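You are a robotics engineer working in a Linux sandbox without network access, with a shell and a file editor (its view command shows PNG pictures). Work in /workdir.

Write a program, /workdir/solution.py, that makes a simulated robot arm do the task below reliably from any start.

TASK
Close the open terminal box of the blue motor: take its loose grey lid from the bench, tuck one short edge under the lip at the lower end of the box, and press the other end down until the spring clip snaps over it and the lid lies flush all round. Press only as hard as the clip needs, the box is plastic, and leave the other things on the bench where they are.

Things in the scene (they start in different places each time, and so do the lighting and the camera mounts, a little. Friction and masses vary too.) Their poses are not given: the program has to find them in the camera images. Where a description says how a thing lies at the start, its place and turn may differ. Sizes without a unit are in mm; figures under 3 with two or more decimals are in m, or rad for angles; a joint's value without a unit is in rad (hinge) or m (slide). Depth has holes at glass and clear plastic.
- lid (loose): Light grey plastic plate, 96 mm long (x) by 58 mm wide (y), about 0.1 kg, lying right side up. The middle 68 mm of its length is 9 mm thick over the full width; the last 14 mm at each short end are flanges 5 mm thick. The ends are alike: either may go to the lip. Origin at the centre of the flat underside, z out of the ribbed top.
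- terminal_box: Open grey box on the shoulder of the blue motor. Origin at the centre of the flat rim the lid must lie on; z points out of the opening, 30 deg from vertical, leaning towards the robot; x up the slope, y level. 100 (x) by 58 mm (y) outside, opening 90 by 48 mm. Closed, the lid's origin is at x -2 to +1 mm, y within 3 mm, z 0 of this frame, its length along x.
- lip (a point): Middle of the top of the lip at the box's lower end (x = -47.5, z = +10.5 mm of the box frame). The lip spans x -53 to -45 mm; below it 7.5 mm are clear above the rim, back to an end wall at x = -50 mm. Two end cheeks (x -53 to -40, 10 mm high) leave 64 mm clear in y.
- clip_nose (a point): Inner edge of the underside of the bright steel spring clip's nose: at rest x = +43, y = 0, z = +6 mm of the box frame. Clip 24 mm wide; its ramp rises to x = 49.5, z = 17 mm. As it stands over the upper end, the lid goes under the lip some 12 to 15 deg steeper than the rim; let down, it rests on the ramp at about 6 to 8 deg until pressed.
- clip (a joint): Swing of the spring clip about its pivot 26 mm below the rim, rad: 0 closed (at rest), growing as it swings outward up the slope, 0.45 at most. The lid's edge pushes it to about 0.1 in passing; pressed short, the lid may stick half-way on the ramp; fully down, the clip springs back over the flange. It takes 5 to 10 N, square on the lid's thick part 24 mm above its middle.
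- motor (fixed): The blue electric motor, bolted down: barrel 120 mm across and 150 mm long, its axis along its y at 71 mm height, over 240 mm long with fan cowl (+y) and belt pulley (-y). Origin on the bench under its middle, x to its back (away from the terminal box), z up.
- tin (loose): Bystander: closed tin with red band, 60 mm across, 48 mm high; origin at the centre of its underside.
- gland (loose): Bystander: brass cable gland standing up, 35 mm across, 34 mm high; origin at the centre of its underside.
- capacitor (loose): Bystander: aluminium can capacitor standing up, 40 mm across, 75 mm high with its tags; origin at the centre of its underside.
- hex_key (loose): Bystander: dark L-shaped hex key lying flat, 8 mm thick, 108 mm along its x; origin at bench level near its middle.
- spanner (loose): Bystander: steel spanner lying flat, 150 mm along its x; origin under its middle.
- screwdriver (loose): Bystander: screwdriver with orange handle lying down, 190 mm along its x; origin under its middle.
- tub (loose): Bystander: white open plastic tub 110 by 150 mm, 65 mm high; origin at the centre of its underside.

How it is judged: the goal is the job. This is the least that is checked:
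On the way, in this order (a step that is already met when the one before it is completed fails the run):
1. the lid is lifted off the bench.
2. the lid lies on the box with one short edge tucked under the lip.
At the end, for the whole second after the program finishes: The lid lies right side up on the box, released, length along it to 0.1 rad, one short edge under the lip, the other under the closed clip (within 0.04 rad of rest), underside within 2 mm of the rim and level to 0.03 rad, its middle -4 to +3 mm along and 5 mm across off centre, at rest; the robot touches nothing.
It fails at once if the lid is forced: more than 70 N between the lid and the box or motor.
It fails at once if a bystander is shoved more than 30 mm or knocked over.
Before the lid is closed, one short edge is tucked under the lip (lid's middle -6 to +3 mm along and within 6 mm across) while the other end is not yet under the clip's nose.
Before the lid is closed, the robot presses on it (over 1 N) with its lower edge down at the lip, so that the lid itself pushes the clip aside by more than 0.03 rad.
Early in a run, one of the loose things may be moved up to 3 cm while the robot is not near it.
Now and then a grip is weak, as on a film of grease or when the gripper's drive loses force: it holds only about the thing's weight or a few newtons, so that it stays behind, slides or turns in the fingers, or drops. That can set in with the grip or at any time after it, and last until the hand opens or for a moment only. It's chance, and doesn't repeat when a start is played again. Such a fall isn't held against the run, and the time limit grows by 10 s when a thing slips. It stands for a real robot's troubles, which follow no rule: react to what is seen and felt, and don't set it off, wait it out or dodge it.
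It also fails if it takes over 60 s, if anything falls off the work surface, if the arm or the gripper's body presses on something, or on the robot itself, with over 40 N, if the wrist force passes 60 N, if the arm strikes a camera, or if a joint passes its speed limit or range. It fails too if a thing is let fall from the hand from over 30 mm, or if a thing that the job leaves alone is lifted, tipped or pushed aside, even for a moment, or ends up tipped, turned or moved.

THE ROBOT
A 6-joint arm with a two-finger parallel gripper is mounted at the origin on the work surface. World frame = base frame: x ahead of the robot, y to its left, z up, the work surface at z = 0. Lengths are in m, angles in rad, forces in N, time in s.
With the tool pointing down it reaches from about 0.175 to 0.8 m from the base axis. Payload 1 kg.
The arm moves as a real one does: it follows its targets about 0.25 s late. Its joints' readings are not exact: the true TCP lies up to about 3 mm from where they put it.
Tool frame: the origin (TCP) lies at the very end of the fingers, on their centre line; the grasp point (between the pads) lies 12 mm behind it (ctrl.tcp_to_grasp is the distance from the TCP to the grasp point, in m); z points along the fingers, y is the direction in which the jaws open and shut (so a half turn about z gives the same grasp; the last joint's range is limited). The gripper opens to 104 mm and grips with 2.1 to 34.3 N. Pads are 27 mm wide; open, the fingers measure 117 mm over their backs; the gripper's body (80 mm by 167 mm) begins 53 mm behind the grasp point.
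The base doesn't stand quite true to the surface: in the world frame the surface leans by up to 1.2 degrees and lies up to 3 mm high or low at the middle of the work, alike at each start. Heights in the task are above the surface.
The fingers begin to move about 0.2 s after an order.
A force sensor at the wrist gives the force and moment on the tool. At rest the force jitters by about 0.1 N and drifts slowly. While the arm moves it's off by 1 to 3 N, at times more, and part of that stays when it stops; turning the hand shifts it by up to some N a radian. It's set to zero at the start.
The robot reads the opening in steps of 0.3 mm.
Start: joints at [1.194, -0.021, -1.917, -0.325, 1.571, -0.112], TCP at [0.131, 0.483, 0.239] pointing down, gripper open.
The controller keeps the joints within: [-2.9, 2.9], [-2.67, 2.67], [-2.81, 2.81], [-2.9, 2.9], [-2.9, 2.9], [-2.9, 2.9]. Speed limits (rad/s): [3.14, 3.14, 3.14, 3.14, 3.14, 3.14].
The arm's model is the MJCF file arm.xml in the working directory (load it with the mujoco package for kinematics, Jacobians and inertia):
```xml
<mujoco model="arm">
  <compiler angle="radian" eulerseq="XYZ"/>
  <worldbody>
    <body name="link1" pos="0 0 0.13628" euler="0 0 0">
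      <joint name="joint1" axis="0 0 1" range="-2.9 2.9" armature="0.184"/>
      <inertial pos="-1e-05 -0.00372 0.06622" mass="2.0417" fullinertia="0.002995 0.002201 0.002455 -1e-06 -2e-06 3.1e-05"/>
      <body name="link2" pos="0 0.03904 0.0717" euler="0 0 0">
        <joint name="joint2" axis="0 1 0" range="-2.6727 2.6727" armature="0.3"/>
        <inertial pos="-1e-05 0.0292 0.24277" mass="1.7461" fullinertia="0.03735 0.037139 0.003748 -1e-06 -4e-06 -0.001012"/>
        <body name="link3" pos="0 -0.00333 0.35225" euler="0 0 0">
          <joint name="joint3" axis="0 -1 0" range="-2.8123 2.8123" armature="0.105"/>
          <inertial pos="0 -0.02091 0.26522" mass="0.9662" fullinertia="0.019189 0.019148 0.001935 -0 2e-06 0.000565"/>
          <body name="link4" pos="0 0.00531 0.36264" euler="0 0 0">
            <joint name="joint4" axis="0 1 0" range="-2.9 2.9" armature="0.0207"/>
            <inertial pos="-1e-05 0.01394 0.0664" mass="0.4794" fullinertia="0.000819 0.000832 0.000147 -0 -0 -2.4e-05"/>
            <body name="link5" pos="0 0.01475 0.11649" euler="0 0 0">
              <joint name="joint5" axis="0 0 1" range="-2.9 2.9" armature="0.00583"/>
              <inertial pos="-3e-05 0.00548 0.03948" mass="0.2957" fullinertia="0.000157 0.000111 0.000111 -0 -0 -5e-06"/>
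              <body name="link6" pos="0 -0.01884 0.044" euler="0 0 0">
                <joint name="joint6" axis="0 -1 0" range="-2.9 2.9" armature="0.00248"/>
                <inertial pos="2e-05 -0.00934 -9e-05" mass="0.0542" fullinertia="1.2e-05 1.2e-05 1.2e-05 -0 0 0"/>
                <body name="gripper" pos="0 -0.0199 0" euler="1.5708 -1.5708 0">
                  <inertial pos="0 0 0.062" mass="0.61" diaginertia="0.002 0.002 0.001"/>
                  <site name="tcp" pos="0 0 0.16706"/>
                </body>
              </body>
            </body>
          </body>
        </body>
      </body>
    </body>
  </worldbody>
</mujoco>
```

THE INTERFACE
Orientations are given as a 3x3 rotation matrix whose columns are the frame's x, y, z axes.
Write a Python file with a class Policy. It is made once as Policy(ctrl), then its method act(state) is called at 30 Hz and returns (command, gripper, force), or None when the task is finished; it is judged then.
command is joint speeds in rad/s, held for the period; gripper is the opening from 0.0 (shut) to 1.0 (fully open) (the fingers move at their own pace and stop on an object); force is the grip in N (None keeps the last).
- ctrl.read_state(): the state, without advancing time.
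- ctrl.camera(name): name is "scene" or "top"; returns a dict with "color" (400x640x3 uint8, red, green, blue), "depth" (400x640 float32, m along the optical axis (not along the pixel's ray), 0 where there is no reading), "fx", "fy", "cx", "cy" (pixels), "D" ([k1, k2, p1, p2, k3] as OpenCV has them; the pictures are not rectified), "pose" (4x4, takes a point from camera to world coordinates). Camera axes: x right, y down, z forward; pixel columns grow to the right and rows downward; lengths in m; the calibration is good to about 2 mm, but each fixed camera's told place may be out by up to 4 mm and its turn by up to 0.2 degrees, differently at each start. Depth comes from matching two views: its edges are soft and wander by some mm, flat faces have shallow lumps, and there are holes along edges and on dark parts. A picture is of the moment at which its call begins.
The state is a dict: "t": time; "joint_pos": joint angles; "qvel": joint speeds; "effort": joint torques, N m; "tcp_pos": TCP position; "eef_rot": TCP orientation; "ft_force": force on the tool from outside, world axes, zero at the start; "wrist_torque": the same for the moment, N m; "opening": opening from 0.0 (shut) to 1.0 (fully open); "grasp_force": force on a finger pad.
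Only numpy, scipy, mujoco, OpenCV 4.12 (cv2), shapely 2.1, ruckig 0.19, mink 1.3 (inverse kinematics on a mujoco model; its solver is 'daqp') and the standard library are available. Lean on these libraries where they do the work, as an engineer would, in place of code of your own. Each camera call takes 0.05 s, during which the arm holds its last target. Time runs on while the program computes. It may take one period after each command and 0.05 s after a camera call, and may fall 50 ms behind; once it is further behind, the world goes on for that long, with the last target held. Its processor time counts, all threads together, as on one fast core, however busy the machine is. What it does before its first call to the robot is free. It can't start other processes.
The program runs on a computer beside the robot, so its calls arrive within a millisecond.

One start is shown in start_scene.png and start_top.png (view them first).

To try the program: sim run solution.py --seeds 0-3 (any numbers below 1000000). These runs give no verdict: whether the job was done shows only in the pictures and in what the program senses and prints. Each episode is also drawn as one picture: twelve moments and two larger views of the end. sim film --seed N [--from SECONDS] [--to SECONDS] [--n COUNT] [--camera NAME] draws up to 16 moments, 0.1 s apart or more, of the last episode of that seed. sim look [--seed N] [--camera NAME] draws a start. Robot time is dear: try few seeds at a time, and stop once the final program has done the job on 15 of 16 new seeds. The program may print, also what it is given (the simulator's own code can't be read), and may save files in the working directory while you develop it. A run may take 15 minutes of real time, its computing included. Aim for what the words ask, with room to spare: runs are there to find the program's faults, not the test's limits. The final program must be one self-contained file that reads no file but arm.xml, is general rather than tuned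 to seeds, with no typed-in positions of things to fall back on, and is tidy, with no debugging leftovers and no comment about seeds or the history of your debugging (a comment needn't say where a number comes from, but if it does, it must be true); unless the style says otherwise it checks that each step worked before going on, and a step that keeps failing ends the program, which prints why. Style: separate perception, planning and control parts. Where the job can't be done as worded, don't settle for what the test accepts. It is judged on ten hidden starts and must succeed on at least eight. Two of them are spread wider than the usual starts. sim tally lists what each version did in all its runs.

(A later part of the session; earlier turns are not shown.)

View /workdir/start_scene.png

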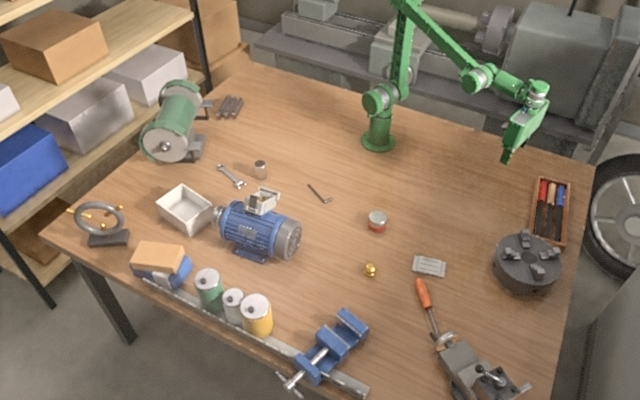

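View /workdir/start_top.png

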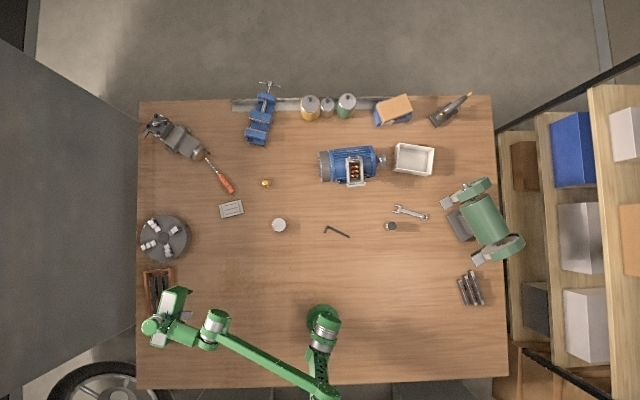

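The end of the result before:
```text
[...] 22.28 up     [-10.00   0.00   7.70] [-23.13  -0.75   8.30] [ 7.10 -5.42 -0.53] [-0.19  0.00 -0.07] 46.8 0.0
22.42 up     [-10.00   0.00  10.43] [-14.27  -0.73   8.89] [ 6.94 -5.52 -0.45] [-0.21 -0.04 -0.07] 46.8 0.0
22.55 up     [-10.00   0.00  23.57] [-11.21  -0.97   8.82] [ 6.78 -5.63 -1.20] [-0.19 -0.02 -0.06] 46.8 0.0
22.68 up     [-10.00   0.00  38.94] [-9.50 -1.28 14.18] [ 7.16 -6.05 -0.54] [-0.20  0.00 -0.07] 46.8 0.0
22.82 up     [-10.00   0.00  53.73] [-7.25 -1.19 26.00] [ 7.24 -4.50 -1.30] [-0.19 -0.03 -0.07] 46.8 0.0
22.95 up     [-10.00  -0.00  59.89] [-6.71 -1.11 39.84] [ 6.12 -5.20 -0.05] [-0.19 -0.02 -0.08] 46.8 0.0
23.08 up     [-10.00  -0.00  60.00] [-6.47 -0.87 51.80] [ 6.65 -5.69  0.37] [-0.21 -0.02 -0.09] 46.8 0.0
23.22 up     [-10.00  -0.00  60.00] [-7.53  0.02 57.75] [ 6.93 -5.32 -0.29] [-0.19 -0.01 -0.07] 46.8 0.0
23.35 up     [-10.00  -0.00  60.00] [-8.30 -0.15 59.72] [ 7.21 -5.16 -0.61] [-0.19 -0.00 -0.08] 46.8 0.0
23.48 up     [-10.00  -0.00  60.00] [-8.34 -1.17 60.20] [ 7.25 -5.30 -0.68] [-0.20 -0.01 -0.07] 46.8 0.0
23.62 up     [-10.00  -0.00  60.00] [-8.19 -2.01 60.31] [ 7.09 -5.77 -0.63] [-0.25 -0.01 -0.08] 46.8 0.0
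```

View /workdir/pics/film_13_0.png

```bash
cd /workdir; cat > pl2.py <<'E'
import pickle,numpy as np,sys
from scipy.spatial.transform import Rotation
np.set_printoptions(precision=2,suppress=True,linewidth=200,floatmode='fixed',sign=' ')
L=pickle.load(open('data/e1.pkl','rb')); o,R=pickle.load(open('data/e1b.pkl','rb'))
for a,b in zip(L,L[1:]):
    if a['tag']!=b['tag']: print('%.2f %-6s'%(a['t'],a['tag']),Rotation.from_matrix(R.T@a['eef_rot']@np.diag([1,-1,-1])).as_rotvec(degrees=True),(a['joint_pos']-a['q'])*1e3, a['effort'])
E
python pl2.py; sim film --seed 0 --from 5 --to 21 --n 4
```

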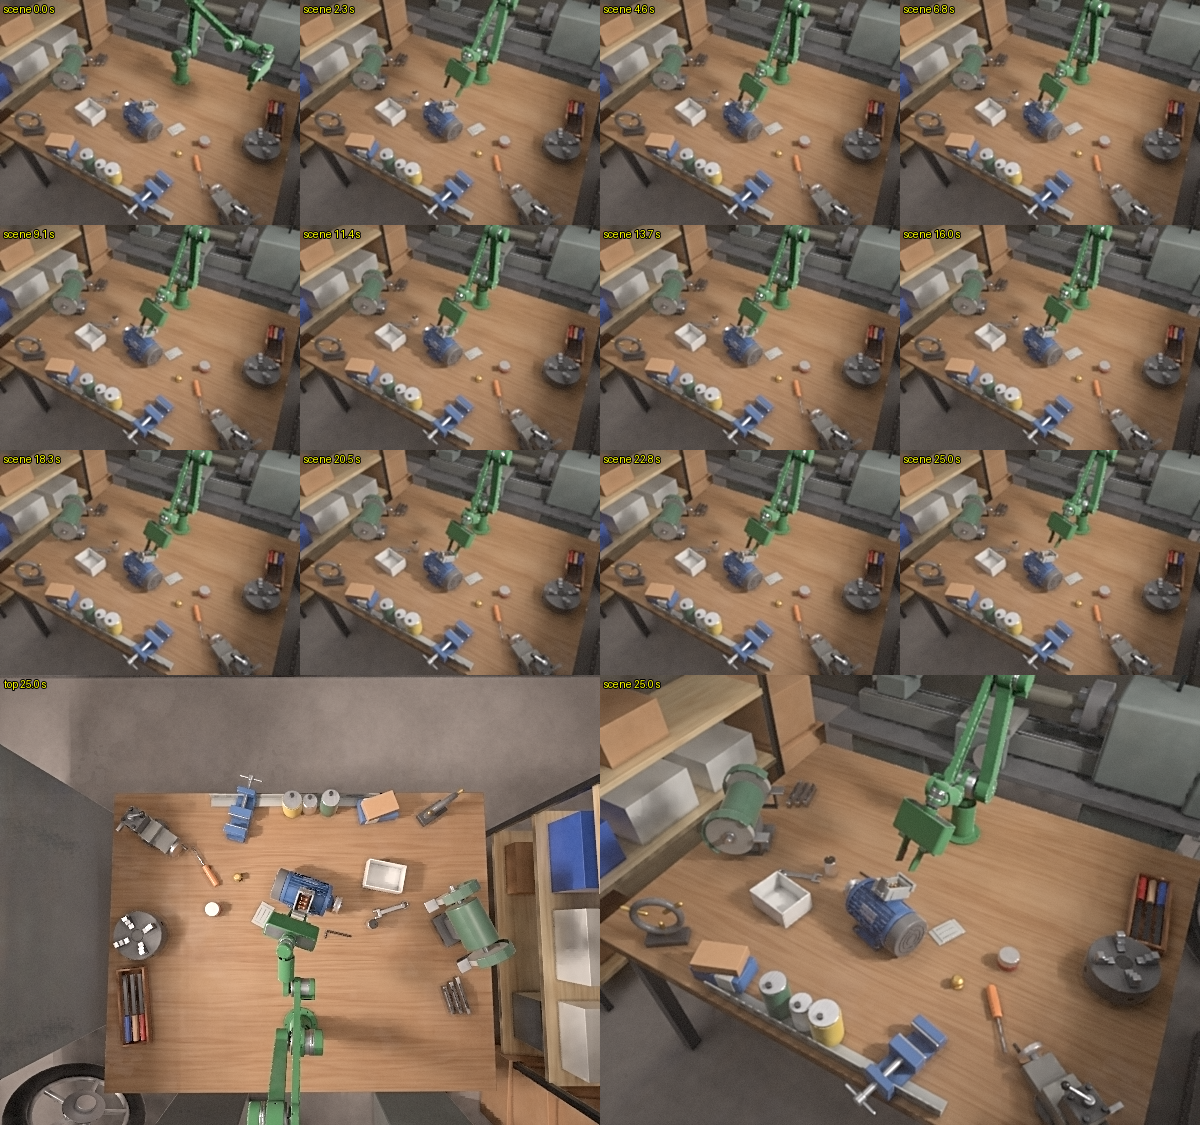

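```text
3.08 go     [-0.08 -0.33 -0.18] [-2.01 -2.26 -0.06 -3.37 -1.75  0.53] [-0.57 -5.35  7.93 -2.20  0.04 -0.07]
4.75 down   [-0.08 -0.31 -0.15] [-2.07 -0.19  0.04 -5.05 -1.61  0.06] [-0.56 -6.10  7.18 -2.16  0.05 -0.02]
6.25 pinch  [-0.44 -0.35 -0.16] [-2.50 -0.06 -0.22 -4.80 -7.60  0.00] [-0.26 -6.23  7.16 -2.20  0.16  0.04]
6.95 open   [-0.07 -0.33 -0.16] [-2.50  0.05  0.36 -5.33 -1.34 -0.19] [-0.29 -6.24  7.01 -2.07  0.01 -0.09]
7.98 shift  [-0.08 -0.31 -0.15] [-2.15 -0.05  0.01 -5.17 -1.56 -0.03] [ 0.63 -6.25  7.28 -1.63 -0.05  0.09]
9.48 pinch2 [-1.79 -0.49 -0.39] [ -5.42  -0.12  -2.10  -3.50 -29.74   1.94] [ 2.57 -6.28  8.14 -2.14  1.91 -0.14]
10.18 open   [-0.08 -0.28 -0.06] [-1.90  0.07  0.33 -4.44 -1.58 -1.24] [ 0.72 -6.39  7.03 -1.93 -0.15  0.00]
11.42 shift  [-0.09 -0.31 -0.14] [-2.02 -0.01  0.11 -5.09 -1.63  0.06] [-0.53 -9.44  5.36 -2.12 -0.07 -0.22]
12.92 pinch3 [ 0.64 -0.24 -0.02] [ 3.40 -0.09  0.50 -5.54  8.36  2.43] [-1.20 -9.35  4.39 -1.99 -0.81 -0.11]
13.62 open   [-0.08 -0.26 -0.20] [-2.15 -0.27 -1.47 -5.57 -1.28  1.10] [-0.47 -9.22  5.30 -1.94 -0.01 -0.06]
15.28 up     [-0.08 -0.31 -0.16] [-2.15 -0.01  0.26 -4.98 -1.59  0.04] [ 0.64 -8.32  5.38 -2.08 -0.13  0.09]
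16.55 z      [-0.07 -0.32 -0.07] [-1.17 -9.96 -1.77  2.79 -2.06 -0.53] [-0.61 -5.04  7.18 -1.91 -0.01 -0.03]
17.55 zhold  [-0.33 -0.72  0.37] [ 2.24 -3.93 -2.30 -8.93 -9.69 -6.19] [-0.70 -1.02  8.11 -1.17  0.35  0.22]
18.55 up     [-0.07 -0.32 -0.15] [-2.21  0.26  0.44 -5.26 -1.49 -0.13] [ 0.71 -8.48  5.30 -1.61 -0.09 -0.01]
20.78 x      [-0.08 -0.43 -0.11] [-4.91 -0.21  9.82  2.34 -0.93 -3.61] [ 1.15 -7.91  3.62 -1.89 -0.18  0.12]
21.78 xhold  [-0.06 -0.76 -0.22] [-4.08 -0.17  6.33 -6.84 -2.61 -1.88] [ 1.94 -7.67  1.31 -1.69 -0.16  0.21]
picture: /workdir/pics/part_0_0.png
```

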